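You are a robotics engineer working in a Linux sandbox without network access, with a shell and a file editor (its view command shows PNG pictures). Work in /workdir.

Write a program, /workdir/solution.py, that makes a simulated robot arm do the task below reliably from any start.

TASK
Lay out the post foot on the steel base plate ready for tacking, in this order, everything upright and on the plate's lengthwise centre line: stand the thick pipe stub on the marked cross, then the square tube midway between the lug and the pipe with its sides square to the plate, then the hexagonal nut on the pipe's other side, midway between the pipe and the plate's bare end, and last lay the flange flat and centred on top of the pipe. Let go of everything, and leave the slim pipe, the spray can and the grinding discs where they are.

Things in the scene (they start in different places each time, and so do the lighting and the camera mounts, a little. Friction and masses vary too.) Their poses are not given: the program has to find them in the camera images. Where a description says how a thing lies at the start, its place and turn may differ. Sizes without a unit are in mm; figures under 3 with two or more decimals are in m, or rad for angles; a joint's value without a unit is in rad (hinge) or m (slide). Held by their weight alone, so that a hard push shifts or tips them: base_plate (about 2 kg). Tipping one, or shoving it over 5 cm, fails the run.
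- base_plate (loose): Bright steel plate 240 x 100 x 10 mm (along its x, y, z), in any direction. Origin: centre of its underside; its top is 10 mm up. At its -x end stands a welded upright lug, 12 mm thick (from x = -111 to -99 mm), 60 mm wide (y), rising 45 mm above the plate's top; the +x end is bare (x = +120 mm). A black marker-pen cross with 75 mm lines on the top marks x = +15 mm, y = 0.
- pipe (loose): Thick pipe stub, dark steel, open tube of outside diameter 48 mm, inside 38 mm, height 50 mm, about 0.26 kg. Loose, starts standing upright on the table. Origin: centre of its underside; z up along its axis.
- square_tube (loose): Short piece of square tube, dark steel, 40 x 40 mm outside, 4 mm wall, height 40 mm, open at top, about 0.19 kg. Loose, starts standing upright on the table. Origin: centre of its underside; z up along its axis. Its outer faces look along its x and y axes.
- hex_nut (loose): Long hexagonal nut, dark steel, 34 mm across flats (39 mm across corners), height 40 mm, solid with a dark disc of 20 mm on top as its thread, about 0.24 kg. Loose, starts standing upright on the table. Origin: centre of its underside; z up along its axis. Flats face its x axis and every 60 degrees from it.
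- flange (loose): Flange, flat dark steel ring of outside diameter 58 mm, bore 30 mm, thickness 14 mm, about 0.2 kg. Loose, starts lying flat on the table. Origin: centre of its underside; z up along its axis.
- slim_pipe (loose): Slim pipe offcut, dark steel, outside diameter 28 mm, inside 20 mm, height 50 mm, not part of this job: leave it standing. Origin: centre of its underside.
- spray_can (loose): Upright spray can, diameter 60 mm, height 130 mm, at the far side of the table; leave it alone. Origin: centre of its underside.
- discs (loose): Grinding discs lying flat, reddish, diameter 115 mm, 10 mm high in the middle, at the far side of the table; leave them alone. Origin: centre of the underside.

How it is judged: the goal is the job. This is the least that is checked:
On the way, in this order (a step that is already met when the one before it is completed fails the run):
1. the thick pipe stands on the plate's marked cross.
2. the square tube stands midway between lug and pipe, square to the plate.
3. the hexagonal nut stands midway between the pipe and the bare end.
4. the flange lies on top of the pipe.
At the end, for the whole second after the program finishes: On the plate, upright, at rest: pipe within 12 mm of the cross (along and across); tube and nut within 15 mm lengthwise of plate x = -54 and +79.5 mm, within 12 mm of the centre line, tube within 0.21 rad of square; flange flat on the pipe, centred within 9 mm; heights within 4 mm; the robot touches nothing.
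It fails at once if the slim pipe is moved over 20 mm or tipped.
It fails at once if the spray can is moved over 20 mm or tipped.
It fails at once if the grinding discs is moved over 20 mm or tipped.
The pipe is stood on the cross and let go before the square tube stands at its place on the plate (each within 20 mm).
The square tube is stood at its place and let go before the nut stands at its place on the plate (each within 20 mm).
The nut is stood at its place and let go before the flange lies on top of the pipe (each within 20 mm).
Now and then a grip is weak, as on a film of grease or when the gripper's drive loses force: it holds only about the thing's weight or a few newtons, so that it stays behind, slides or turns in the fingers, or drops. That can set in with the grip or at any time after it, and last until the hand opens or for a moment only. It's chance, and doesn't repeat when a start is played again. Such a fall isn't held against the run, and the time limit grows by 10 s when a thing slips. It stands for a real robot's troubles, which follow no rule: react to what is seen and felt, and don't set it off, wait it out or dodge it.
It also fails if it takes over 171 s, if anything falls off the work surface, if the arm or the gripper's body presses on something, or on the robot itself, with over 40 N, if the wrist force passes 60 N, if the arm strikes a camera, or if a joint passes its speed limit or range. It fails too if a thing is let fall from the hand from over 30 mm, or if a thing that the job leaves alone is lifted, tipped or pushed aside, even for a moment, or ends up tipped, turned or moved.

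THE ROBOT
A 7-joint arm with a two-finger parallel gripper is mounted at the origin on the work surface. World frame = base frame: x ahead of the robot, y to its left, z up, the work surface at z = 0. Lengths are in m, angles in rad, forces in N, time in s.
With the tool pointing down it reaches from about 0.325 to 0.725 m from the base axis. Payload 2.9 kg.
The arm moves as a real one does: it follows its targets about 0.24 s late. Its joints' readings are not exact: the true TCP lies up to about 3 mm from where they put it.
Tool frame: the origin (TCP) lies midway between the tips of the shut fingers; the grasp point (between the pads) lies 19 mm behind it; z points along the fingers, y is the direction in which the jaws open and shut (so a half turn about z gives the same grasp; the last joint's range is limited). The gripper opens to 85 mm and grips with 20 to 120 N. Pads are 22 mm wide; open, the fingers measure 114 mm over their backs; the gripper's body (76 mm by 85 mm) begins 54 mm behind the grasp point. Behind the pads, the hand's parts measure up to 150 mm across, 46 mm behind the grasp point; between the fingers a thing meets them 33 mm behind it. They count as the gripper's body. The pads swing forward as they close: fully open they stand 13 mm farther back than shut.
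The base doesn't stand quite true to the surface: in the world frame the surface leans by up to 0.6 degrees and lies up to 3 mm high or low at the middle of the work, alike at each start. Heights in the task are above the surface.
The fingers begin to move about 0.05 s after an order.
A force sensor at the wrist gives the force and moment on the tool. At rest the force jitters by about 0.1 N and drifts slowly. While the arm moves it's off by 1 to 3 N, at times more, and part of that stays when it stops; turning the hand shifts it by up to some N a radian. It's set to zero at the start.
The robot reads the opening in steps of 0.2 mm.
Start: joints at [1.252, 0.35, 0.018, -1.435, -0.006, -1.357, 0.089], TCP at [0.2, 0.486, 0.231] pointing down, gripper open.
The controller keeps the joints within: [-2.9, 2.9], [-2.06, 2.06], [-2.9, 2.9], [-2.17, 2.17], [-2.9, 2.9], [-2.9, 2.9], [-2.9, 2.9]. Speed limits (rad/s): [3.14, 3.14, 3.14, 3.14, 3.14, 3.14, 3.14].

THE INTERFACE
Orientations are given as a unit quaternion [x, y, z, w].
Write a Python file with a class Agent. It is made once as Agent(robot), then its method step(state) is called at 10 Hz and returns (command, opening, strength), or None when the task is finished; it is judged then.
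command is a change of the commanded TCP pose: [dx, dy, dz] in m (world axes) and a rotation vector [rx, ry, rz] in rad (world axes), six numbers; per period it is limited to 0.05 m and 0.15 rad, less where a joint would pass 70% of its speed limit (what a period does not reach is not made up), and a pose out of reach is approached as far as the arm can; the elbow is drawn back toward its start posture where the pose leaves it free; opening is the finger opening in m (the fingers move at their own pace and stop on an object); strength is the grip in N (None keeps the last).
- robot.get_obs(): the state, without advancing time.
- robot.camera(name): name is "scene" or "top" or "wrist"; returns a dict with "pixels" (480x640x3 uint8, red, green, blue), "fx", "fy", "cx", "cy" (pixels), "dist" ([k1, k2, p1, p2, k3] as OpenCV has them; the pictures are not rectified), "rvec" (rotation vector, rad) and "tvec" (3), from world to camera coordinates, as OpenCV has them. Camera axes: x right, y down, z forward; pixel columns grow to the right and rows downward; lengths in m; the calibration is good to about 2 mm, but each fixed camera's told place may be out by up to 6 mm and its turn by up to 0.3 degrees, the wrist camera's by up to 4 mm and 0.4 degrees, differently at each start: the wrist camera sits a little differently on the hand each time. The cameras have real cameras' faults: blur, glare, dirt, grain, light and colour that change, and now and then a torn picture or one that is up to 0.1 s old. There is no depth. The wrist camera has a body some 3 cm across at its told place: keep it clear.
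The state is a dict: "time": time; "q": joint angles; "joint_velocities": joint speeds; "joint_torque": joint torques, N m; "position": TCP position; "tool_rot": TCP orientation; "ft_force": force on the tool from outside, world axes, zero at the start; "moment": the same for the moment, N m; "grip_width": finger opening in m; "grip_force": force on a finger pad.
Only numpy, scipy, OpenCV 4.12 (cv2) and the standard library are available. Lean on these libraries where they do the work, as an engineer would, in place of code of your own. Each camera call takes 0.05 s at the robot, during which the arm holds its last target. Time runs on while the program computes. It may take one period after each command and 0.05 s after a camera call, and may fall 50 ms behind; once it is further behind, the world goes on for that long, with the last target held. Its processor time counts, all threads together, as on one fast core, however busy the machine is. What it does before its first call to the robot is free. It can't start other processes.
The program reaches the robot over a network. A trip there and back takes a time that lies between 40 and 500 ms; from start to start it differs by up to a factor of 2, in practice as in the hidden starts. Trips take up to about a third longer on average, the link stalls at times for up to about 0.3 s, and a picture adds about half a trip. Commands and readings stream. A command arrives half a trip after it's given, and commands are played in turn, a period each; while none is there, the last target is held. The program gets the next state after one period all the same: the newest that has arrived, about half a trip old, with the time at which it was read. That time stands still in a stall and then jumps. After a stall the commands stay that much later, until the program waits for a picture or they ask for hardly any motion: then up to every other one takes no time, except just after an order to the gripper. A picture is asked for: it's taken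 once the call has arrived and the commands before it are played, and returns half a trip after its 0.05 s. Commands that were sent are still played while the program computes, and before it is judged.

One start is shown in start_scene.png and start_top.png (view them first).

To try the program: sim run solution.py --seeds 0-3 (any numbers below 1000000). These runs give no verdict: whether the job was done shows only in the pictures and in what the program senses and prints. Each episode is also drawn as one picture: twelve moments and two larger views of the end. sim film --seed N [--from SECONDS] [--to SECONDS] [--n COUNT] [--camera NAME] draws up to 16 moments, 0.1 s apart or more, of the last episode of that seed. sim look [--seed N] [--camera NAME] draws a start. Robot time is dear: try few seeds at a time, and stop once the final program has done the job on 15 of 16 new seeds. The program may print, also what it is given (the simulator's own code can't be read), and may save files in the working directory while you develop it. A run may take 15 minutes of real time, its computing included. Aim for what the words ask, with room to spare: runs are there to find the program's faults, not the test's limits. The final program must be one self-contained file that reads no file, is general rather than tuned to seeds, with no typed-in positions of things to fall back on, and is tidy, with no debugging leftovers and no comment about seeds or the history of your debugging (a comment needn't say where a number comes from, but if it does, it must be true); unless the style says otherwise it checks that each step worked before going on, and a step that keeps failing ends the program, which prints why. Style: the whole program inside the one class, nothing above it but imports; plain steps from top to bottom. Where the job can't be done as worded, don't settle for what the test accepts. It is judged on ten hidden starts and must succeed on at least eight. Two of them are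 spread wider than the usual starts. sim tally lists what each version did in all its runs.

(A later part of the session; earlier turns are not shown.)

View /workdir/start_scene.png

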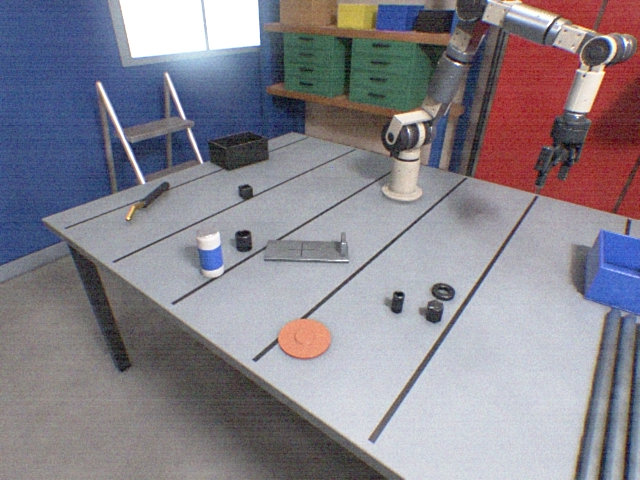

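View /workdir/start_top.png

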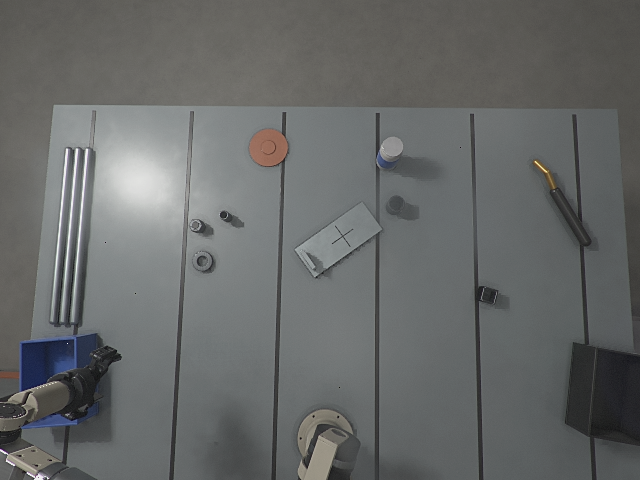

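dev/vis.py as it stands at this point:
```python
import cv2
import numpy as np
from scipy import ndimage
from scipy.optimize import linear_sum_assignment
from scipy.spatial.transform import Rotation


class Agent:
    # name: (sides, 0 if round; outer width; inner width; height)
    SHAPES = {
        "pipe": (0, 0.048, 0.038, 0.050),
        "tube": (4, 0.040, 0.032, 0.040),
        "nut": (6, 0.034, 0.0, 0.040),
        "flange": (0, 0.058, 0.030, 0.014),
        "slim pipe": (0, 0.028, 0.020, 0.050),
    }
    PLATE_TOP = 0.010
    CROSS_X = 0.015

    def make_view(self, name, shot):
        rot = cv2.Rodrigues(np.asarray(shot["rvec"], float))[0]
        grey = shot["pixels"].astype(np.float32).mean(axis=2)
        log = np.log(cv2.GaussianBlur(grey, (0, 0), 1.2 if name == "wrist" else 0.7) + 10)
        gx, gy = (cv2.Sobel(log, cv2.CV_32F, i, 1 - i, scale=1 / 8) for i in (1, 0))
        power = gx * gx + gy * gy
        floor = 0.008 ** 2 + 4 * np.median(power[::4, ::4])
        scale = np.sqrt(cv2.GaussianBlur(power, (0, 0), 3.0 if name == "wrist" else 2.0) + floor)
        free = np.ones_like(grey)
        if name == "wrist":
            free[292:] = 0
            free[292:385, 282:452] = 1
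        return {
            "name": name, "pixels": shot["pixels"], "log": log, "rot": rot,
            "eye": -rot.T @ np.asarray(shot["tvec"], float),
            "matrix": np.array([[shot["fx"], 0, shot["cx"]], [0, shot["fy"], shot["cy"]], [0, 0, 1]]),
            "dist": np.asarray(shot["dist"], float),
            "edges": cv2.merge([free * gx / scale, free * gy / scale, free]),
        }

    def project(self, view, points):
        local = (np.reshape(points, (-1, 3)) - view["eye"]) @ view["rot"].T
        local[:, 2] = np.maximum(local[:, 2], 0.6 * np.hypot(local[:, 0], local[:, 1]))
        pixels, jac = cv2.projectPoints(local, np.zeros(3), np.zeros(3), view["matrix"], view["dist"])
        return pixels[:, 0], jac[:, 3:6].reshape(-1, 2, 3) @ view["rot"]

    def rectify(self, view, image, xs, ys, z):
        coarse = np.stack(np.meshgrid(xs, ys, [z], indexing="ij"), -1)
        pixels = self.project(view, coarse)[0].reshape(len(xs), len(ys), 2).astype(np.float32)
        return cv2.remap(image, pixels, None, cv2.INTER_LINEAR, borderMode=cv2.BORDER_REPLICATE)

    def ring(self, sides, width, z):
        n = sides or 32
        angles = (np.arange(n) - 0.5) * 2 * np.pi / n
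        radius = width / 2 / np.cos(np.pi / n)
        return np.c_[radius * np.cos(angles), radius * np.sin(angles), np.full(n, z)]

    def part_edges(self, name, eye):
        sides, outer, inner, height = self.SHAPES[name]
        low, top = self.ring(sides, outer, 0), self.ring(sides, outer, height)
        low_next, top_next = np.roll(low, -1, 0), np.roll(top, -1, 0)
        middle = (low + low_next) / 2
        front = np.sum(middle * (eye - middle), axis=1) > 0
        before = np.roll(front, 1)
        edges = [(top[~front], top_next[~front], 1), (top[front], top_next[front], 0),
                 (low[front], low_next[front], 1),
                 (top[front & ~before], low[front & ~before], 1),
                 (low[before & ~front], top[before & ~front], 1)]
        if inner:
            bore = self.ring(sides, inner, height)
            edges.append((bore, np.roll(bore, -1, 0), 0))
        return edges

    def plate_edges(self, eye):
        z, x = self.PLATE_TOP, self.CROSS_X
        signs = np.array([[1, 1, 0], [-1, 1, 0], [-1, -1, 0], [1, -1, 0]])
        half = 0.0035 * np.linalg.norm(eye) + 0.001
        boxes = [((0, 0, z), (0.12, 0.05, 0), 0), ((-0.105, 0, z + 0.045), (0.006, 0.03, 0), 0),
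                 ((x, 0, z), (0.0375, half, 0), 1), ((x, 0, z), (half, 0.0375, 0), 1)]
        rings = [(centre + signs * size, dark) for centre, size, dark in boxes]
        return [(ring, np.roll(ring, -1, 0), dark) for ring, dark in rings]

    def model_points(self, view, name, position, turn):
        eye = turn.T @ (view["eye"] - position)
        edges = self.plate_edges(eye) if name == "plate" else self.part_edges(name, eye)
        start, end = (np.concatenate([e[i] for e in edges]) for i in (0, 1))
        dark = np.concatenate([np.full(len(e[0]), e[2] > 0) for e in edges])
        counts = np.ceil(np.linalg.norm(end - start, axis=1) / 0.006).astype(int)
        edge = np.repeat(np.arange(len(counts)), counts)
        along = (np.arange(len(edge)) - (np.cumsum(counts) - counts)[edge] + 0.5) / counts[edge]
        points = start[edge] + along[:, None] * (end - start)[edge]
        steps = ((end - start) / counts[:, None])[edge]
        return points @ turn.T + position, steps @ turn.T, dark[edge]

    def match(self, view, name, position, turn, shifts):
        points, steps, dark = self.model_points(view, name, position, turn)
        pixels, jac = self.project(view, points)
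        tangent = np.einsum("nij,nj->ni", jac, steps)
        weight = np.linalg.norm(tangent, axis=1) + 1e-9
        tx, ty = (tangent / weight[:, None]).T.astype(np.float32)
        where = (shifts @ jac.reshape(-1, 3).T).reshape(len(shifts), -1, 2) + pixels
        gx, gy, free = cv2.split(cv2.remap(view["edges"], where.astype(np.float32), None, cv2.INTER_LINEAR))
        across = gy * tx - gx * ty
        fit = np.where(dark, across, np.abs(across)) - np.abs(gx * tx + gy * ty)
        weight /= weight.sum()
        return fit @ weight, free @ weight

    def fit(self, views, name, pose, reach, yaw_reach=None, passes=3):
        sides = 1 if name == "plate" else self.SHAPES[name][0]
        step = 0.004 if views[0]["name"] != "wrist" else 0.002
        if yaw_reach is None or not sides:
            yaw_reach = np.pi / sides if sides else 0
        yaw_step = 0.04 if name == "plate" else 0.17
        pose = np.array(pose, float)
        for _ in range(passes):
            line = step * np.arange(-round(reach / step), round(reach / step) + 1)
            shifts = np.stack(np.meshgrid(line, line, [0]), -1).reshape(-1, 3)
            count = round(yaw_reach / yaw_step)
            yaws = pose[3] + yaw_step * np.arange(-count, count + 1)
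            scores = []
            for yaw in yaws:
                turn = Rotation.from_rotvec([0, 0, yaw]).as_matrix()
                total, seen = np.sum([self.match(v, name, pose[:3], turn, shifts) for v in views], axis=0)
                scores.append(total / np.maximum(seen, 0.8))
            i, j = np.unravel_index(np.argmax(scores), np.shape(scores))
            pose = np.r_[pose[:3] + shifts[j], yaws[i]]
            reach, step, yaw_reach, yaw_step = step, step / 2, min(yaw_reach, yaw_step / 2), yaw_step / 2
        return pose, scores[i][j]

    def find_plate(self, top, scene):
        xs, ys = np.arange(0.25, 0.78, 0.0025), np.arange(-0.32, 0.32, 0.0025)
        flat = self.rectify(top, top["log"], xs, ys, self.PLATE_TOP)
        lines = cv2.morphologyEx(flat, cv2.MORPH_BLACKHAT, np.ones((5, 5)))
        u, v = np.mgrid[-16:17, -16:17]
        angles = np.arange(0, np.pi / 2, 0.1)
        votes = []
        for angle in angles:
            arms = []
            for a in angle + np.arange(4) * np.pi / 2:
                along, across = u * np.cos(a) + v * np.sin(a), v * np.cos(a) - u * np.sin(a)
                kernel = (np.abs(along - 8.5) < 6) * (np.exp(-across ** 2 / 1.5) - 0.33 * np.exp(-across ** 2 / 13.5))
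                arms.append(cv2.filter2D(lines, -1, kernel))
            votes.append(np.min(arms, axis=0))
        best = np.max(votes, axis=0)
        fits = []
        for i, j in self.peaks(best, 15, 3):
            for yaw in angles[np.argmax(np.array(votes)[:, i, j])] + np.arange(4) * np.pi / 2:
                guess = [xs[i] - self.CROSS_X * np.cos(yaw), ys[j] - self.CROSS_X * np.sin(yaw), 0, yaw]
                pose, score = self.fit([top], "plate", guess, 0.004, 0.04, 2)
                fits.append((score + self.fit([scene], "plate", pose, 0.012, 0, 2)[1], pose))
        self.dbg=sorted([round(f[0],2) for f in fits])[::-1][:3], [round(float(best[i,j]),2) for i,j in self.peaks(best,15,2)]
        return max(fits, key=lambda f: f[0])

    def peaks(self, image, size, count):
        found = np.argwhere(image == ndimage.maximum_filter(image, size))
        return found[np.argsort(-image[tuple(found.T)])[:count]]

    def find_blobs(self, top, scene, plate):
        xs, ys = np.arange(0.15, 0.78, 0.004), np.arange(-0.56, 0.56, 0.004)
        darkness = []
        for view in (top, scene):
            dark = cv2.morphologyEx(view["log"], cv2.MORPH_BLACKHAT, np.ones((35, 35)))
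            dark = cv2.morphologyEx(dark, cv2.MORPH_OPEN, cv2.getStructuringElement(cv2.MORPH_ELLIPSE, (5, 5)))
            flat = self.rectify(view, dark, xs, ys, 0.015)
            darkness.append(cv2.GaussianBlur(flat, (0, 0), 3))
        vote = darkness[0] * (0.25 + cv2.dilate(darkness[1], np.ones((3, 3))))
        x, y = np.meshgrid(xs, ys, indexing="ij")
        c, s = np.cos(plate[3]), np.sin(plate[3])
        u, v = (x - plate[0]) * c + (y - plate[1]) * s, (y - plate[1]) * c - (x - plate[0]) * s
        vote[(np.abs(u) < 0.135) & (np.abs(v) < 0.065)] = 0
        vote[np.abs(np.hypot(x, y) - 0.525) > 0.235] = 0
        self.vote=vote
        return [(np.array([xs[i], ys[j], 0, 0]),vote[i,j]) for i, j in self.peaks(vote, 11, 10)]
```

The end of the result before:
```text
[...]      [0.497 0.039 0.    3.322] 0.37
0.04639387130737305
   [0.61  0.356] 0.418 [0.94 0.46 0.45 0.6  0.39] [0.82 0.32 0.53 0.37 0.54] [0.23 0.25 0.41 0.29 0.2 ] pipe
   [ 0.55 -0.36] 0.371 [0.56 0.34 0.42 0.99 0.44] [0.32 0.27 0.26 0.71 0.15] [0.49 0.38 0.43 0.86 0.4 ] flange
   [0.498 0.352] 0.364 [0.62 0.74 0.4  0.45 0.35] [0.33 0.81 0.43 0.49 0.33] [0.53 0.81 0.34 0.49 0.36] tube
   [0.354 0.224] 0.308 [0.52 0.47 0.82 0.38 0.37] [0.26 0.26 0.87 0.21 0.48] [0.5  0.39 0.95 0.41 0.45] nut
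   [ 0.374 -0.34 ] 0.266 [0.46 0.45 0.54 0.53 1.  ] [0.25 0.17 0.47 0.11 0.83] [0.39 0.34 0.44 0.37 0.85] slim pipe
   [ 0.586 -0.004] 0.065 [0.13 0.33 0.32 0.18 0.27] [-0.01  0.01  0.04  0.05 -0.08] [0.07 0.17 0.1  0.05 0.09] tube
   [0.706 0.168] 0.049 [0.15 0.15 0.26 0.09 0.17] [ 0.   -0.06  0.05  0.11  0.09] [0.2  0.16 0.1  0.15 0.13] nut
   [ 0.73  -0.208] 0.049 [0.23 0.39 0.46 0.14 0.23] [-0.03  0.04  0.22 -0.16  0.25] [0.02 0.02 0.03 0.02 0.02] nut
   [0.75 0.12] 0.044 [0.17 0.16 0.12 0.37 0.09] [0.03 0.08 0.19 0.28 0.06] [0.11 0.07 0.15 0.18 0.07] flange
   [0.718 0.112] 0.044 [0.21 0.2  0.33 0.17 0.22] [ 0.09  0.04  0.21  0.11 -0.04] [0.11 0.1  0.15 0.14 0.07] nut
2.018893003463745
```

```bash
cd /workdir; cat > solution.py <<'E'
import cv2
import numpy as np
from scipy import ndimage
from scipy.optimize import linear_sum_assignment
from scipy.spatial.transform import Rotation


class Agent:
    """Lays out the post foot on the base plate: pipe, tube, nut, flange.

    A pose is [x, y, z, yaw]. Methods that take robot time are generators that yield
    one command per period; run() is the job from top to bottom.
    """

    # name: (number of sides, 0 if round; outer width; inner width; height)
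    SHAPES = {
        "pipe": (0, 0.048, 0.038, 0.050),
        "tube": (4, 0.040, 0.032, 0.040),
        "nut": (6, 0.034, 0.0, 0.040),
        "flange": (0, 0.058, 0.030, 0.014),
        "slim pipe": (0, 0.028, 0.020, 0.050),
    }
    # name: (x, z) of its underside on the plate, in the order of the job
    PLACES = {
        "pipe": (0.015, 0.010),
        "tube": (-0.054, 0.010),
        "nut": (0.0795, 0.010),
        "flange": (0.015, 0.060),
    }
    PLATE_TOP = 0.010
    CROSS_X = 0.015

    HOVER = 0.145       # TCP height for looking and for empty travel: above the spray can
    FULL_OPEN = 0.085
    GRIP_FORCE = 25.0
    GRIP_DEPTH = 0.027  # how far the TCP goes below a tall part's top
    LIFT = 0.032        # parts travel low, so that a dropped one lands upright
    TRIES = 5
    GOOD_MATCH = 0.5

    def __init__(self, robot):
        cv2.setNumThreads(1)
        self.robot = robot
        self.state = None
        self.opening = self.FULL_OPEN
        self.camera_offset = np.zeros(3)
        self.poses = {}
        self.bystanders = []
        self.job = self.run()

    def step(self, state):
        self.state = state
        try:
            return next(self.job), self.opening, self.GRIP_FORCE
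        except StopIteration:
            print("Done: the post foot is laid out.")
        except RuntimeError as reason:
            print(f"Stopped: {reason}")
        return None

    # ------------------------------------------------------------------ the job

    def run(self):
        self.adopt_reading()
        self.survey()
        yield from self.measure_plate()
        for name in self.PLACES:
            yield from self.put_in_place(name)

    def put_in_place(self, name):
        """Look, pick, carry, set down; again until the part is seen in its place."""
        for _ in range(self.TRIES):
            yield from self.locate(name, self.choose_grasp(name)[0])
            if self.in_place(name):
                return
            if not (yield from self.pick(name)):
                continue
            if not (yield from self.carry(name)):
                continue
            yield from self.set_down(name)
            yield from self.locate(name, self.hand[3])
            if self.in_place(name):
                return
        raise RuntimeError(f"the {name} is not in its place after {self.TRIES} tries")

    def goal(self, name):
        x, z = self.PLACES[name]
        goal = np.r_[self.plate[:3] + self.turn(self.plate[3]) @ [x, 0, z], self.plate[3]]
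        if name == "flange":
            goal[:2] = self.poses["pipe"][:2]
        return goal

    def in_place(self, name):
        error = self.poses[name] - self.goal(name)
        self.note("error", name, error * [1000, 1000, 1000, 0], self.wrap(error[3], np.pi / 2))
        square = name != "tube" or abs(self.wrap(error[3], np.pi / 2)) < 0.08
        return square and np.linalg.norm(error[:3]) < 0.005

    def survey(self):
        """Find everything roughly with the two fixed cameras."""
        for _ in range(self.TRIES):
            top, scene = self.picture("top"), self.picture("scene")
            self.plate, plate_score = self.find_plate(top, scene)
            self.poses, part_score = self.find_parts(top, scene)
            self.note("survey", plate_score, part_score, self.plate, self.poses)
            if min(plate_score, part_score) > 0.9 * self.GOOD_MATCH:
                self.bystanders = self.find_bystanders(top)
                return
        raise RuntimeError("the fixed cameras do not show the plate and all five parts")

    def measure_plate(self):
        """See the cross with the hand turned both ways: that also gives the wrist camera's offset."""
        to_cross = self.turn(self.plate[3]) @ [self.CROSS_X, 0, 0]
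        x, y, _ = self.plate[:3] + to_cross
        seen, turns = [], []
        for swing in (1.1, -1.1):
            yield from self.hover(x, y, np.arctan2(y, x) + swing)
            for _ in range(self.TRIES):
                pose, score = self.fit(self.picture("wrist"), "plate", self.plate, 0.02, 0.04, passes=4)
                self.note("plate", pose, score)
                if score > self.GOOD_MATCH:
                    break
            else:
                raise RuntimeError("the wrist camera does not show the plate")
            seen.append(pose)
            turns.append(self.turn(self.hand[3])[:2, :2])
        self.camera_offset[:2] = np.linalg.solve(turns[0] - turns[1], seen[1][:2] - seen[0][:2])
        plate = np.mean(seen, axis=0)
        plate[:2] += np.mean(turns, axis=0) @ self.camera_offset[:2]
        self.note("offset", self.camera_offset, plate - self.plate)
        for pose in self.poses.values():
            pose[:2] += plate[:2] - self.plate[:2]
        self.plate = plate

    def locate(self, name, yaw):
        """Measure a part, and its neighbours, from right above it."""
        for _ in range(self.TRIES):
            guess = self.poses[name]
            yield from self.hover(guess[0], guess[1], yaw)
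            view = self.picture("wrist")
            pose, score = self.fit(view, name, guess, 0.016)
            self.note("locate", name, pose, (pose - guess) * 1000, score)
            if score > self.GOOD_MATCH:
                self.poses[name] = pose
                return
        raise RuntimeError(f"the {name} cannot be found standing upright")

    def pick(self, name):
        _, width, _, height = self.SHAPES[name]
        x, y, z, _ = self.poses[name]
        yaw, self.opening, self.held_at = self.choose_grasp(name)
        yield from self.move([x, y, z + 0.075, yaw])
        if name == "flange":
            yield from self.move([x, y, z + 0.007 - self.setback(self.opening), yaw], speed=0.08)
            if not (yield from self.touch_down(0.014)):
                return False
            z = self.hand[2] + self.setback(self.opening)
            self.note("table", z)
        yield from self.move([x, y, z + self.held_at, yaw], speed=0.08)
        yield from self.settle()
        yield from self.set_fingers(0.0)
        self.note("grip", name, self.state["grip_width"], self.state["grip_force"], self.state["ft_force"])
        if abs(self.state["grip_width"] - width) < 0.003:
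            yield from self.move(self.hand + [0, 0, self.LIFT, 0], speed=0.06)
            yield from self.settle()
            self.picture("wrist")
            self.note("lifted", self.state["grip_width"], self.state["grip_force"], self.state["ft_force"])
        if self.holding(name):
            return True
        print(f"The {name} is not in the fingers: trying again.")
        yield from self.set_fingers(width + 0.016)
        return False

    def carry(self, name):
        route = self.plan_carry(name)
        for command in self.follow(route, speed=0.14):
            yield command
            if not self.holding(name):
                break
        else:
            yield from self.settle()
            self.picture("wrist")
        if self.holding(name):
            return True
        print(f"The {name} was dropped: looking for it.")
        self.poses[name][:2] = self.state["position"][:2]
        return False

    def set_down(self, name):
        goal = self.goal(name)
        yield from self.move([*self.hand[:2], goal[2] + self.held_at + 0.007, self.hand[3]], speed=0.03)
        touched = yield from self.touch_down(0.014)
        self.note("touch", touched, self.hand[2] - self.held_at - goal[2])
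        yield from self.set_fingers(self.SHAPES[name][1] + 0.02)
        self.poses[name] = goal

    def holding(self, name):
        return abs(self.state["grip_width"] - self.SHAPES[name][1]) < 0.003

    # ------------------------------------------------------------------ planning

    def obstacles(self, without):
        """Everything but one part as upright cylinders: rows of x, y, radius, top."""
        rows = list(self.bystanders)
        for name, pose in self.poses.items():
            if name != without:
                rows.append([pose[0], pose[1], self.radius(name), pose[2] + self.SHAPES[name][3]])
        plate = [(x, y, 0.014, self.PLATE_TOP)
                 for x in np.linspace(-0.108, 0.108, 11) for y in np.linspace(-0.038, 0.038, 4)]
        lug = [(-0.105, y, 0.008, self.PLATE_TOP + 0.045) for y in np.linspace(-0.025, 0.025, 6)]
        for x, y, radius, top in plate + lug:
            rows.append([*(self.plate[:3] + self.turn(self.plate[3]) @ [x, y, 0])[:2], radius, top])
        return np.array(rows)

    def hand_cylinders(self, opening):
        """The hand as upright cylinders: rows of x, y, radius, underside, from the TCP at yaw 0."""
        rows = [[0, 0, 0.045, 0.052], [0.075, 0.022, 0.025, 0.115]]
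        for side in (-1, 1):
            rows += [[0, side * (opening / 2 + 0.005), 0.013, 0.0],
                     [0, side * (opening / 2 + 0.012), 0.020, 0.036],
                     [0, side * 0.055, 0.022, 0.055]]
        return np.array(rows)

    def gaps(self, poses, hand, obstacles):
        """Sideways gaps [pose, hand cylinder, obstacle], and the TCP height that clears each pair."""
        centres = ((poses[:, 0] + 1j * poses[:, 1])[:, None]
                   + np.exp(1j * poses[:, 3])[:, None] * (hand[:, 0] + 1j * hand[:, 1]))
        gaps = np.abs(centres[:, :, None] - (obstacles[:, 0] + 1j * obstacles[:, 1]))
        return gaps - hand[:, 2:3] - obstacles[:, 2], obstacles[:, 3] - hand[:, 3:4]

    def choose_grasp(self, name):
        """The hand's yaw, its opening and the TCP's height over the part's underside."""
        sides, width, _, height = self.SHAPES[name]
        x, y, z, part_yaw = self.poses[name]
        held_at = max(height - self.GRIP_DEPTH, 0.0025 - self.setback(width))
        outward = np.arctan2(y, x)
        faces = part_yaw + np.pi / 2 + np.linspace(0, 2 * np.pi, sides or 36, endpoint=False)
        swings = self.wrap(faces - outward)
        swings = swings[np.abs(swings) < 2.0]
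        poses = np.array([[x, y, 0, outward + swing] for swing in swings])
        obstacles = self.obstacles(name)
        obstacles = obstacles[obstacles[:, 3] > z + 0.003]
        options = []
        for play in (0.012, 0.007):
            opening = width + 2 * play
            gaps, clear_at = self.gaps(poses, self.hand_cylinders(opening), obstacles)
            room = gaps[:, clear_at > z + held_at - 0.006].min(axis=1)
            merit = np.minimum(room, 0.025) + np.minimum(room, play) - 0.003 * np.abs(swings)
            options += [(m, pose[3], opening, r) for m, pose, r in zip(merit, poses, room)]
        _, yaw, opening, room = max(options)
        self.note("grasp", name, yaw - outward, opening, room)
        return yaw, opening, held_at

    def plan_carry(self, name):
        """A short, low route to the part's place, going round things or else over them."""
        goal = self.goal(name)
        outward = np.arctan2(goal[1], goal[0])
        goal[3] = outward + self.wrap(goal[3] - outward, np.pi)
        hand = np.vstack([self.hand_cylinders(self.SHAPES[name][1]), [0, 0, self.radius(name), -self.held_at]])
        obstacles = self.obstacles(name)
        lowest = self.held_at + self.LIFT
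        obstacles = obstacles[obstacles[:, 3] > self.PLATE_TOP]
        u = np.linspace(0, 1, 50)[:, None]
        yaws = self.hand[3] + (goal[3] - self.hand[3]) * np.clip(u / 0.75, 0, 1)
        start, end = self.hand[:2], goal[:2]
        bends = [np.zeros(2)] + [0.17 * np.array([np.cos(a), np.sin(a)]) for a in np.arange(8) * np.pi / 4 + goal[3]]
        options = []
        for leave in bends:
            for arrive in bends:
                xy = ((1 - u) ** 3 * start + 3 * u * (1 - u) ** 2 * (start + leave)
                      + 3 * u ** 2 * (1 - u) * (end + arrive) + u ** 3 * end)
                route = np.c_[xy, 0 * u, yaws]
                gaps, clear_at = self.gaps(route, hand, obstacles)
                margin = 0.012 + 0.05 * u * (1 - u)
                route[:, 2] = np.where(gaps < margin[:, None], clear_at + 0.02, lowest).max(axis=(1, 2)).clip(lowest)
                steps = np.r_[0, np.linalg.norm(np.diff(xy, axis=0), axis=1)]
                along = np.cumsum(steps)
                route[:, 2] = np.max(route[:, 2] - 1.5 * (np.abs(along - along[:, None]) - 0.005).clip(0), axis=1)
                overreach = (np.abs(np.hypot(*xy.T) - 0.525) - 0.19).clip(0)
                options.append((steps @ (1 + 60 * (route[:, 2] - lowest) + 500 * overreach), route))
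        route = min(options, key=lambda option: option[0])[1]
        self.note("route", (route[::7, :3] * 1000).round().tolist(), route[[0, -1], 3])
        return route

    # ------------------------------------------------------------------ motion

    def reading(self):
        x_axis = Rotation.from_quat(self.state["tool_rot"]).apply([1, 0, 0])
        x, y, z = self.state["position"]
        outward = np.arctan2(y, x)
        return np.array([x, y, z, outward + self.wrap(np.arctan2(x_axis[1], x_axis[0]) - outward)])

    def adopt_reading(self):
        """Take the resting arm's reading as the commanded pose."""
        self.hand = self.reading()
        self.attitude = Rotation.from_quat(self.state["tool_rot"])

    def command(self, pose):
        attitude = Rotation.from_euler("xz", [np.pi, pose[3]])
        change = np.r_[pose[:3] - self.hand[:3], (attitude * self.attitude.inv()).as_rotvec()]
        self.hand, self.attitude = np.array(pose), attitude
        return change

    def follow(self, route, speed):
        """Go through the poses of a route, starting and stopping smoothly."""
        route = np.vstack([self.hand, route])
        legs = np.diff(route, axis=0)
        seconds = np.maximum(np.linalg.norm(legs[:, :3], axis=1) / speed, np.abs(legs[:, 3]) / 0.9)
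        clock = np.r_[0, np.cumsum(seconds + 1e-9)]
        pace = np.convolve(np.ones(int(clock[-1] * 10) + 1), np.ones(5 if clock[-1] > 0.3 else 2))
        for t in np.cumsum(pace) / pace.sum() * clock[-1]:
            yield self.command(np.array([np.interp(t, clock, column) for column in route.T]))

    def move(self, pose, speed=0.25):
        yield from self.follow([pose], speed)

    def settle(self):
        """Wait for the arm to catch up; if it stops short, go on from where it is."""
        trail = []
        for _ in range(30):
            yield np.zeros(6)
            if np.all(np.abs(self.reading() - self.hand) < [0.001, 0.001, 0.0007, 0.01]):
                return
            if not trail or self.state["time"] > trail[-1][4]:
                trail.append([*self.reading(), self.state["time"]])
            if len(trail) > 12 and np.ptp(trail[-4:], axis=0)[:4].max() < 0.001:
                break
        self.note("adopt", self.reading() - self.hand)
        self.adopt_reading()

    def hover(self, x, y, yaw):
        if self.hand[2] < self.HOVER - 0.005:
            yield from self.move([*self.hand[:2], self.HOVER, self.hand[3]], speed=0.15)
        self.opening = self.FULL_OPEN
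        yield from self.move([x, y, self.HOVER, yaw])
        yield from self.settle()

    def touch_down(self, depth):
        """Creep down until the wrist feels support. The command never leads the reading by more
        than 2 mm, which bounds the force however late the readings are."""
        yield from self.settle()
        yield np.zeros(6)
        free_force, lowest = self.state["ft_force"][2], self.hand[2] - depth
        for _ in range(int(depth / 0.0001)):
            z = self.state["position"][2]
            if self.state["ft_force"][2] - free_force > 3.5:
                yield self.command(np.r_[self.hand[:2], z, self.hand[3]])
                return True
            if z < lowest:
                break
            yield self.command(np.r_[self.hand[:2], max(self.hand[2] - 0.0006, z - 0.002), self.hand[3]])
        return False

    def set_fingers(self, opening):
        """Open or shut, and wait until the fingers have got there or stopped on something."""
        self.opening = opening
        widths = []
        for _ in range(30):
            yield np.zeros(6)
            widths.append(self.state["grip_width"])
            gripping = opening == 0 and self.state["grip_force"] > 0.5 * self.GRIP_FORCE
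            if abs(widths[-1] - opening) < 0.003 or gripping and len(widths) > 3 and np.ptp(widths[-3:]) < 0.0005:
                return

    # ------------------------------------------------------------------ finding things

    def find_plate(self, top, scene):
        """Find the cross as four dark arms, then the way round that suits the outline and the lug."""
        xs, ys = np.arange(0.25, 0.78, 0.0025), np.arange(-0.35, 0.35, 0.0025)
        flat = self.rectify(top, top["log"], xs, ys, self.PLATE_TOP)
        lines = cv2.morphologyEx(flat, cv2.MORPH_BLACKHAT, np.ones((5, 5)))
        u, v = np.mgrid[-16:17, -16:17]
        quarters = np.arange(4) * np.pi / 2
        angles = np.arange(0, np.pi / 2, 0.1)
        votes = []
        for angle in angles:
            arms = []
            for a in angle + quarters:
                along, across = u * np.cos(a) + v * np.sin(a), v * np.cos(a) - u * np.sin(a)
                ridge = np.exp(-across ** 2 / 1.5) - np.exp(-across ** 2 / 13.5) / 3
                arms.append(cv2.filter2D(lines, -1, ridge * (np.abs(along - 8.5) < 6)))
            votes.append(np.min(arms, axis=0))
        votes = np.array(votes)
        fits = []
        for i, j in self.peaks(votes.max(axis=0), 15, 3):
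            for yaw in angles[np.argmax(votes[:, i, j])] + quarters:
                guess = [xs[i] - self.CROSS_X * np.cos(yaw), ys[j] - self.CROSS_X * np.sin(yaw), 0, yaw]
                fits.append(self.fit_both(top, scene, "plate", guess, 0.004, 0.04))
        return max(fits, key=lambda fit: fit[1])

    def find_parts(self, top, scene):
        """Match every shape to the darkest spots. Returns the poses and the poorest match."""
        xs, ys = np.arange(0.1, 0.8, 0.004), np.arange(-0.56, 0.56, 0.004)
        darkness = []
        for view in (top, scene):
            dark = cv2.morphologyEx(view["log"], cv2.MORPH_BLACKHAT, np.ones((35, 35)))
            dark = cv2.morphologyEx(dark, cv2.MORPH_OPEN, cv2.getStructuringElement(cv2.MORPH_ELLIPSE, (5, 5)))
            darkness.append(cv2.GaussianBlur(self.rectify(view, dark, xs, ys, 0.015), (0, 0), 3))
        votes = darkness[0] * (0.25 + cv2.dilate(darkness[1], np.ones((3, 3))))
        x, y = np.meshgrid(xs, ys, indexing="ij")
        votes[self.over_plate(x, y, 0.015) | (np.abs(np.hypot(x, y) - 0.525) > 0.235)] = 0
        spots = [[xs[i], ys[j], 0, 0] for i, j in self.peaks(votes, 15, 8)]
        names = list(self.SHAPES)
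        fits = [[self.fit_both(top, scene, name, spot, 0.016) for spot in spots] for name in names]
        scores = np.array([[score for _, score in row] for row in fits])
        rows, columns = linear_sum_assignment(scores, maximize=True)
        return {names[i]: fits[i][j][0] for i, j in zip(rows, columns)}, scores[rows, columns].min()

    def find_bystanders(self, top):
        """The spray can by its blue band and the discs by their red, as cylinders with room to spare."""
        xs, ys = np.arange(0.5, 0.95, 0.004), np.arange(-0.5, 0.5, 0.004)
        rgb = cv2.GaussianBlur(top["pixels"].astype(np.float32), (0, 0), 1) + 10
        redness = np.log(rgb[:, :, 0] / rgb[:, :, 2])
        found = []
        for sign, z, blur in ((-1, 0.06, 3), (1, 0.005, 10)):
            flat = cv2.GaussianBlur(self.rectify(top, sign * redness, xs, ys, z), (0, 0), blur)
            i, j = np.unravel_index(np.argmax(flat), flat.shape)
            found.append(np.array([xs[i], ys[j]]))
        band, discs = found
        away = band - top["eye"][:2]
        can = band + 0.025 * away / np.linalg.norm(away)
        self.note("bystanders", can, discs)
        return [[*can, 0.040, 0.130], [*discs, 0.064, 0.010]]

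    def over_plate(self, x, y, margin=0.0):
        local = (x - self.plate[0] + 1j * (y - self.plate[1])) * np.exp(-1j * self.plate[3])
        return (np.abs(local.real) < 0.12 + margin) & (np.abs(local.imag) < 0.05 + margin)

    # ------------------------------------------------------------------ matching models to pictures

    def picture(self, camera):
        """Take a picture, with its edges scaled by the contrast around them."""
        shot = self.robot.camera(camera)
        wrist = camera == "wrist"
        rot = cv2.Rodrigues(np.asarray(shot["rvec"], float))[0]
        eye = -rot.T @ np.asarray(shot["tvec"], float)
        grey = cv2.cvtColor(shot["pixels"].astype(np.float32), cv2.COLOR_RGB2GRAY)
        log = np.log(cv2.GaussianBlur(grey, (0, 0), 1.2 if wrist else 0.7) + 10)
        gx, gy = (cv2.Sobel(log, cv2.CV_32F, i, 1 - i, scale=1 / 8) for i in (1, 0))
        power = gx * gx + gy * gy
        noise = 0.008 ** 2 + 4 * np.median(power[::4, ::4])
        contrast = np.sqrt(cv2.GaussianBlur(power, (0, 0), 3 if wrist else 2) + noise)
        free = np.ones_like(grey)
        if wrist:
            eye += self.turn(self.hand[3]) @ self.camera_offset
            free[292:] = 0  # the open hand fills the foot of the picture, but for the gap between the fingers
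            free[292:385, 282:452] = 1
        return {
            "pixels": shot["pixels"], "log": log, "rot": rot, "eye": eye,
            "matrix": np.array([[shot["fx"], 0, shot["cx"]], [0, shot["fy"], shot["cy"]], [0, 0, 1]]),
            "dist": np.asarray(shot["dist"], float),
            "edges": cv2.merge([free * gx / contrast, free * gy / contrast, free]),
            "step": 0.002 if wrist else 0.004,
        }

    def project(self, view, points):
        """Pixels of world points, and how the pixels move with the points."""
        local = (np.reshape(points, (-1, 3)) - view["eye"]) @ view["rot"].T
        local[:, 2] = np.maximum(local[:, 2], 0.6 * np.hypot(local[:, 0], local[:, 1]))
        pixels, slopes = cv2.projectPoints(local, np.zeros(3), np.zeros(3), view["matrix"], view["dist"])
        return pixels[:, 0], slopes[:, 3:6].reshape(-1, 2, 3) @ view["rot"]

    def rectify(self, view, image, xs, ys, z):
        """The image as a map of the level plane at height z."""
        pixels, _ = self.project(view, np.stack(np.meshgrid(xs, ys, [z], indexing="ij"), -1))
        pixels = pixels.reshape(len(xs), len(ys), 2).astype(np.float32)
        return cv2.remap(image, pixels, None, cv2.INTER_LINEAR, borderMode=cv2.BORDER_REPLICATE)

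    def part_edges(self, name, eye):
        """Edges seen from eye, in the part's frame: (starts, ends, whether dark on their left)."""
        sides, outer, inner, height = self.SHAPES[name]
        count = sides or 32
        angles = (np.arange(count) - 0.5) * 2 * np.pi / count
        ring = np.c_[np.cos(angles), np.sin(angles), 0 * angles] / (2 * np.cos(np.pi / count))
        low, top, bore = ring * outer, ring * outer + [0, 0, height], ring * inner + [0, 0, height]
        next_low, next_top, next_bore = (np.roll(corners, -1, axis=0) for corners in (low, top, bore))
        middle = (low + next_low) / 2
        front = np.sum(middle * (eye - middle), axis=1) > 0
        left, right = front & ~np.roll(front, 1), ~front & np.roll(front, 1)
        edges = [(top[~front], next_top[~front], True), (top[front], next_top[front], False),
                 (low[front], next_low[front], True), (top[left], low[left], True), (low[right], top[right], True)]
        return edges + [(bore, next_bore, False)] if inner else edges

    def plate_edges(self, eye):
        """The plate's outline, the lug's top and both lines of the cross."""
        z, x = self.PLATE_TOP, self.CROSS_X
        pen = 0.001 + 0.0035 * np.linalg.norm(eye)  # half a line's width, as blurred from that far
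        corners = np.array([[1, 1, 0], [-1, 1, 0], [-1, -1, 0], [1, -1, 0]])
        boxes = [((0, 0, z), (0.12, 0.05, 0), False), ((-0.105, 0, z + 0.045), (0.006, 0.03, 0), False),
                 ((x, 0, z), (0.0375, pen, 0), True), ((x, 0, z), (pen, 0.0375, 0), True)]
        return [(centre + corners * size, centre + np.roll(corners, -1, axis=0) * size, dark)
                for centre, size, dark in boxes]

    def match(self, view, name, position, turn, shifts):
        """How well a model's edges lie on the picture's, for each shift: about 0 if not, about 1 if so."""
        eye = turn.T @ (view["eye"] - position)
        edges = self.plate_edges(eye) if name == "plate" else self.part_edges(name, eye)
        starts, ends = (np.concatenate([edge[i] for edge in edges]) for i in (0, 1))
        dark = np.concatenate([np.full(len(edge[0]), edge[2]) for edge in edges])
        counts = np.ceil(np.linalg.norm(ends - starts, axis=1) / 0.006).astype(int)
        edge = np.repeat(np.arange(len(counts)), counts)
        steps = ((ends - starts) / counts[:, None])[edge]
        index = np.arange(len(edge)) - (np.cumsum(counts) - counts)[edge]
        pixels, slopes = self.project(view, (starts[edge] + (index[:, None] + 0.5) * steps) @ turn.T + position)
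        tangents = np.einsum("nij,nj->ni", slopes, steps @ turn.T)
        lengths = np.linalg.norm(tangents, axis=1) + 1e-9
        tx, ty = (tangents / lengths[:, None]).T.astype(np.float32)
        where = (shifts @ slopes.reshape(-1, 3).T).reshape(len(shifts), -1, 2) + pixels
        gx, gy, free = cv2.split(cv2.remap(view["edges"], where.astype(np.float32), None, cv2.INTER_LINEAR))
        across = gy * tx - gx * ty
        agreement = np.where(dark[edge], across, np.abs(across)) - np.abs(gx * tx + gy * ty)
        return agreement @ lengths / np.maximum(free @ lengths, 0.7 * lengths.sum())

    def fit(self, view, name, pose, reach, yaw_reach=None, passes=3):
        """The best upright pose within reach of a guess, coarse to fine, and its score."""
        if yaw_reach is None:
            sides = self.SHAPES[name][0]
            yaw_reach = np.pi / sides if sides else 0
        step, yaw_step = view["step"], 0.04 if name == "plate" else 0.16
        pose = np.array(pose, float)
        for _ in range(passes):
            line = self.spread(reach, step)
            shifts = np.stack(np.meshgrid(line, line, [0]), -1).reshape(-1, 3)
            yaws = pose[3] + self.spread(yaw_reach, yaw_step)
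            scores = np.array([self.match(view, name, pose[:3], self.turn(yaw), shifts) for yaw in yaws])
            i, j = np.unravel_index(np.argmax(scores), scores.shape)
            pose = np.r_[pose[:3] + shifts[j], yaws[i]]
            reach, step, yaw_reach, yaw_step = step, step / 2, min(yaw_reach, yaw_step / 2), yaw_step / 2
        return pose, scores[i, j]

    def fit_both(self, top, scene, name, pose, reach, yaw_reach=None):
        """The pose from the top camera, scored in both fixed cameras."""
        pose, score = self.fit(top, name, pose, reach, yaw_reach, passes=2)
        return pose, (2 * score + self.fit(scene, name, pose, 0.012, 0, passes=2)[1]) / 3

    # ------------------------------------------------------------------ small helpers

    def radius(self, name):
        sides, width, _, _ = self.SHAPES[name]
        return width / 2 / (np.cos(np.pi / sides) if sides else 1)

    @staticmethod
    def setback(opening):
        """How far behind the TCP the fingertips are: they swing on an arc, 13 mm when fully open."""
        return 0.0568 - np.sqrt(0.0571 ** 2 - (opening / 2 - 0.0059) ** 2)

    @staticmethod
    def turn(yaw):
        return Rotation.from_rotvec([0, 0, yaw]).as_matrix()

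    @staticmethod
    def wrap(angle, period=2 * np.pi):
        return (angle + period / 2) % period - period / 2

    @staticmethod
    def spread(reach, step):
        return step * np.arange(-round(reach / step), round(reach / step) + 1)

    @staticmethod
    def peaks(image, size, count):
        found = np.argwhere(image == ndimage.maximum_filter(image, size))
        return found[np.argsort(-image[tuple(found.T)])[:count]]
E
cat > dev/wrap.txt <<'E'


import pickle, time as _t
_Base = Agent
class _Rec:
    def __init__(s, r, a): s.r=r; s.a=a; s.pics=[]
    def get_obs(s): return s.r.get_obs()
    def camera(s, n):
        c=s.r.camera(n); d=dict(c); d.update(name=n,st=s.a.state,k=len(s.a._log),hand=s.a.hand.copy(),off=s.a.camera_offset.copy(),poses={k:v.copy() for k,v in s.a.poses.items()},plate=getattr(s.a,'plate',None),held_at=getattr(s.a,'held_at',None)); s.pics.append(d); return c
class Agent(_Base):
    def __init__(s, robot):
        np.set_printoptions(precision=4,suppress=True,linewidth=250,legacy='1.25')
        s._log=[]; s._notes=[]; super().__init__(_Rec(robot,s))
    def note(s,*a):
        s._notes.append((s.state['time'],len(s.robot.pics),a))
        if a[0] not in ('route','grasp','bystanders'): print('%.1f'%s.state['time'],*[round(float(x),4) if isinstance(x,(float,np.floating)) else '' if isinstance(x,dict) else x for x in a])
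    def step(s, st):
        s._log.append(dict(st))
        try: r=super().step(st)
        except Exception:
            import traceback; print(traceback.format_exc()); r=None
        s._log[-1].update(hand=s.hand.copy(),opening=s.opening)
        if r is None:
            n='/workdir/data/r_%d.pkl'%(_t.time_ns()//1000%10**10); pickle.dump((s._log,s.robot.pics,s._notes),open(n,'wb')); print(n)
        return r
E
cat > dev/go.sh <<'E'
cd /workdir; cat solution.py dev/wrap.txt > dev/logged.py; sim run dev/logged.py --seeds $1 | tee dev/last.txt | tee -a dev/all.txt
python3 - <<'P'
import re,os
seed=None
for l in open('/workdir/dev/last.txt'):
    m=re.match(r'seed (\d+):',l)
    if m: seed=m[1]
    m=re.search(r'/workdir/data/r_\d+.pkl',l)
    if m: os.rename(m[0],f'/workdir/data/run{seed}.pkl')
P
E
time bash dev/go.sh 1-2
```

```text
seed 1: ran (107.05 s, 0.37 s of it while the program computed)
  peaks (forces smoothed over 0.04 s; joint_speed as a share of its limit): {'wrist_N': 14.33, 'joint_speed': 0.28}
  printed:
    0.0 survey 0.9637 0.7077 [0.4585 0.1221 0.     2.8308] 
    5.0 adopt [ 0.0055 -0.0027  0.0031 -0.0056]
    5.0 plate [0.459  0.1153 0.     2.8208] 1.0926
    8.8 plate [0.4625 0.1176 0.     2.8208] 1.1757
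    8.8 offset [ 0.0007 -0.0022  0.    ] [ 0.0028 -0.0065  0.     -0.01  ]
    11.8 locate pipe [0.4423 0.3555 0.     0.    ] [-0.5  0.   0.   0. ] 0.6417
    11.8 error pipe [ -4.7458 235.2055 -10.      -0.    ] 0.3208
    14.9 grip pipe 0.0469 27.3641 [-0.0026 -0.5534  5.0618]
    16.4 lifted 0.0469 26.6925 [-0.2656 -0.2063 -2.7126]
    24.0 touch True -0.0008
    26.3 locate pipe [0.4491 0.1203 0.01   2.8208] [2. 0. 0. 0.] 0.699
    26.3 error pipe [2. 0. 0. 0.] 0.0
    28.9 locate tube [0.5138 0.405  0.     0.6   ] [ 1.   1.5  0.  40. ] 0.4902
    29.6 locate tube [0.5138 0.405  0.     0.6   ] [ 1.   1.5  0.  40. ] 0.5119
    29.6 error tube [  1.2742 306.4628 -10.      -0.    ] -0.65
    32.6 grip tube 0.0396 26.7542 [-0.315  -0.1486  1.8185]
    34.3 lifted 0.0396 26.3061 [-0.3978 -0.2706 -1.3793]
    42.6 touch True -0.0011
    45.1 locate tube [0.5176 0.097  0.01   2.7808] [  5.   -1.5   0.  -40. ] 0.5284
    45.1 error tube [ 5.  -1.5  0.  -0. ] -0.04
    46.4 locate tube [0.5171 0.0965 0.01   2.7408] [ -0.5  -0.5   0.  -40. ] 0.5046
    46.4 error tube [ 4.5 -2.   0.  -0. ] -0.08
    49.6 grip tube 0.0402 26.7149 [-1.0202  0.1441  3.8572]
    51.2 lifted 0.0402 26.2479 [-1.2613  0.2207 -1.3174]
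    58.7 touch True 0.0002
    61.1 locate tube [0.5126 0.098  0.01   2.8608] [ 0.  -0.5  0.  40. ] 0.448
    61.7 locate tube [0.5141 0.0975 0.01   2.9008] [ 1.5 -1.   0.  80. ] 0.4608
    62.3 locate tube [0.5136 0.098  0.01   2.8608] [ 1.  -0.5  0.  40. ] 0.4607
    62.9 locate tube [0.5131 0.098  0.01   2.8208] [ 0.5 -0.5  0.   0. ] 0.5123
    62.9 error tube [ 0.5 -0.5  0.   0. ] 0.0
    65.8 locate nut [ 0.5913 -0.252   0.     -0.48  ] [ 2.5 -3.5  0.   0. ] 0.5832
    65.8 error nut [ 205.4637 -392.6328  -10.       -0.    ] -0.1592
    69.0 grip nut 0.0335 27.4453 [-1.7744  0.8399  7.3928]
    70.6 lifted 0.0335 26.304 [-1.4588  0.5655 -2.0809]
    79.1 touch True 0.0021
    81.4 locate nut [0.3859 0.1411 0.01   3.3408] [  0.    0.5   0.  520. ] 0.6802
    81.4 error nut [0.  0.5 0.  0. ] 0.52
    84.6 locate flange [ 0.4678 -0.26    0.      0.    ] [ 5.  -3.5  0.   0. ] 0.7483
    84.6 error flange [  18.7542 -380.2945  -60.       -0.    ] 0.3208
    90.5 table -0.0025
    92.4 grip flange 0.0565 27.9096 [-1.3128  0.1113  1.4531]
    93.9 lifted 0.0565 27.6373 [-1.4353  0.1874 -1.9612]
    102.7 touch True -0.001
    104.7 locate flange [0.4491 0.1213 0.06   2.8208] [0. 1. 0. 0.] 0.4899
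    105.4 locate flange [0.4496 0.1213 0.06   2.8208] [0.5 1.  0.  0. ] 0.5191
    105.4 error flange [0.5 1.  0.  0. ] 0.0
    Done: the post foot is laid out.
    /workdir/data/r_7192530221.pkl
seed 2: ran (92.97 s, 0.43 s of it while the program computed)
  peaks (forces smoothed over 0.04 s; joint_speed as a share of its limit): {'wrist_N': 11.06, 'joint_speed': 0.27}
  printed:
    0.0 survey 0.714 0.5043 [0.6299 0.0435 0.     3.7216] 
    5.9 adopt [ 0.0053 -0.0028  0.0031 -0.0056]
    5.9 plate [0.6239 0.0427 0.     3.7216] 0.7722
    10.1 plate [0.6204 0.0445 0.     3.7166] 0.9015
    10.1 offset [0.0011 0.0019 0.    ] [-0.0073  0.001   0.     -0.0025]
    13.4 locate pipe [0.5382 0.273  0.     0.    ] [-2.5  0.   0.   0. ] 0.7189
    13.4 error pipe [-71.8126 236.7193 -10.      -0.    ] -0.5775
    16.3 grip pipe 0.0474 27.0553 [1.2816 0.1573 4.1734]
    17.9 lifted 0.0474 26.5887 [-0.0804 -0.2447 -2.7906]
    26.2 touch True -0.0014
    28.7 locate pipe [0.6115 0.0378 0.01   3.7191] [1.5 1.5 0.  0. ] 0.6269
    28.7 error pipe [1.5 1.5 0.  0. ] 0.0
    32.7 locate tube [ 0.4967 -0.383   0.      0.44  ] [ 4. -2.  0. 40.] 0.7098
    32.7 error tube [-171.1229 -456.9499  -10.       -0.    ] -0.1375
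    36.0 grip tube 0.0396 26.972 [-0.0378  0.1306  6.9458]
    37.5 lifted 0.0396 25.9419 [-0.5698  0.1497 -1.8612]
    47.9 touch True -0.0006
    50.6 locate tube [0.6688 0.075  0.01   3.7191] [1. 1. 0. 0.] 0.7459
    50.6 error tube [1. 1. 0. 0.] 0.0
    53.6 locate nut [0.3782 0.3445 0.     0.24  ] [-2.5  1.5  0.   0. ] 0.8722
    53.6 error nut [-177.7725  343.4319  -10.       -0.    ] -0.3375
    56.7 grip nut 0.0337 26.24 [ 0.6429 -0.1607  4.0494]
    58.3 lifted 0.0337 25.4242 [-0.0704 -0.2581 -2.5374]
    67.1 touch True -0.0025
    69.5 locate nut [0.558  0.0026 0.01   4.1991] [  2.    1.5   0.  480. ] 1.0308
    69.5 error nut [2.  1.5 0.  0. ] 0.48
    71.9 locate flange [0.6422 0.2185 0.     0.    ] [-0.5  1.5  0.   0. ] 0.7667
    71.9 error flange [ 30.6874 180.7193 -60.      -0.    ] -0.5775
    77.6 table -0.0022
    79.4 grip flange 0.0575 27.1613 [ 0.1001 -0.2572 -0.2808]
    80.9 lifted 0.0573 27.0847 [ 0.0887 -0.0374 -1.8996]
    89.2 touch True -0.002
    91.3 locate flange [0.6115 0.0398 0.06   3.7191] [0. 2. 0. 0.] 0.5652
    91.3 error flange [0. 2. 0. 0.] 0.0
    Done: the post foot is laid out.
    /workdir/data/r_7168155234.pkl
seed 1 drawn, picture: /workdir/pics/film_13_1.png
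seed 2 drawn, picture: /workdir/pics/film_13_2.png
2 run

real	2m12.386s
user	0m0.056s
sys	0m0.028s
```

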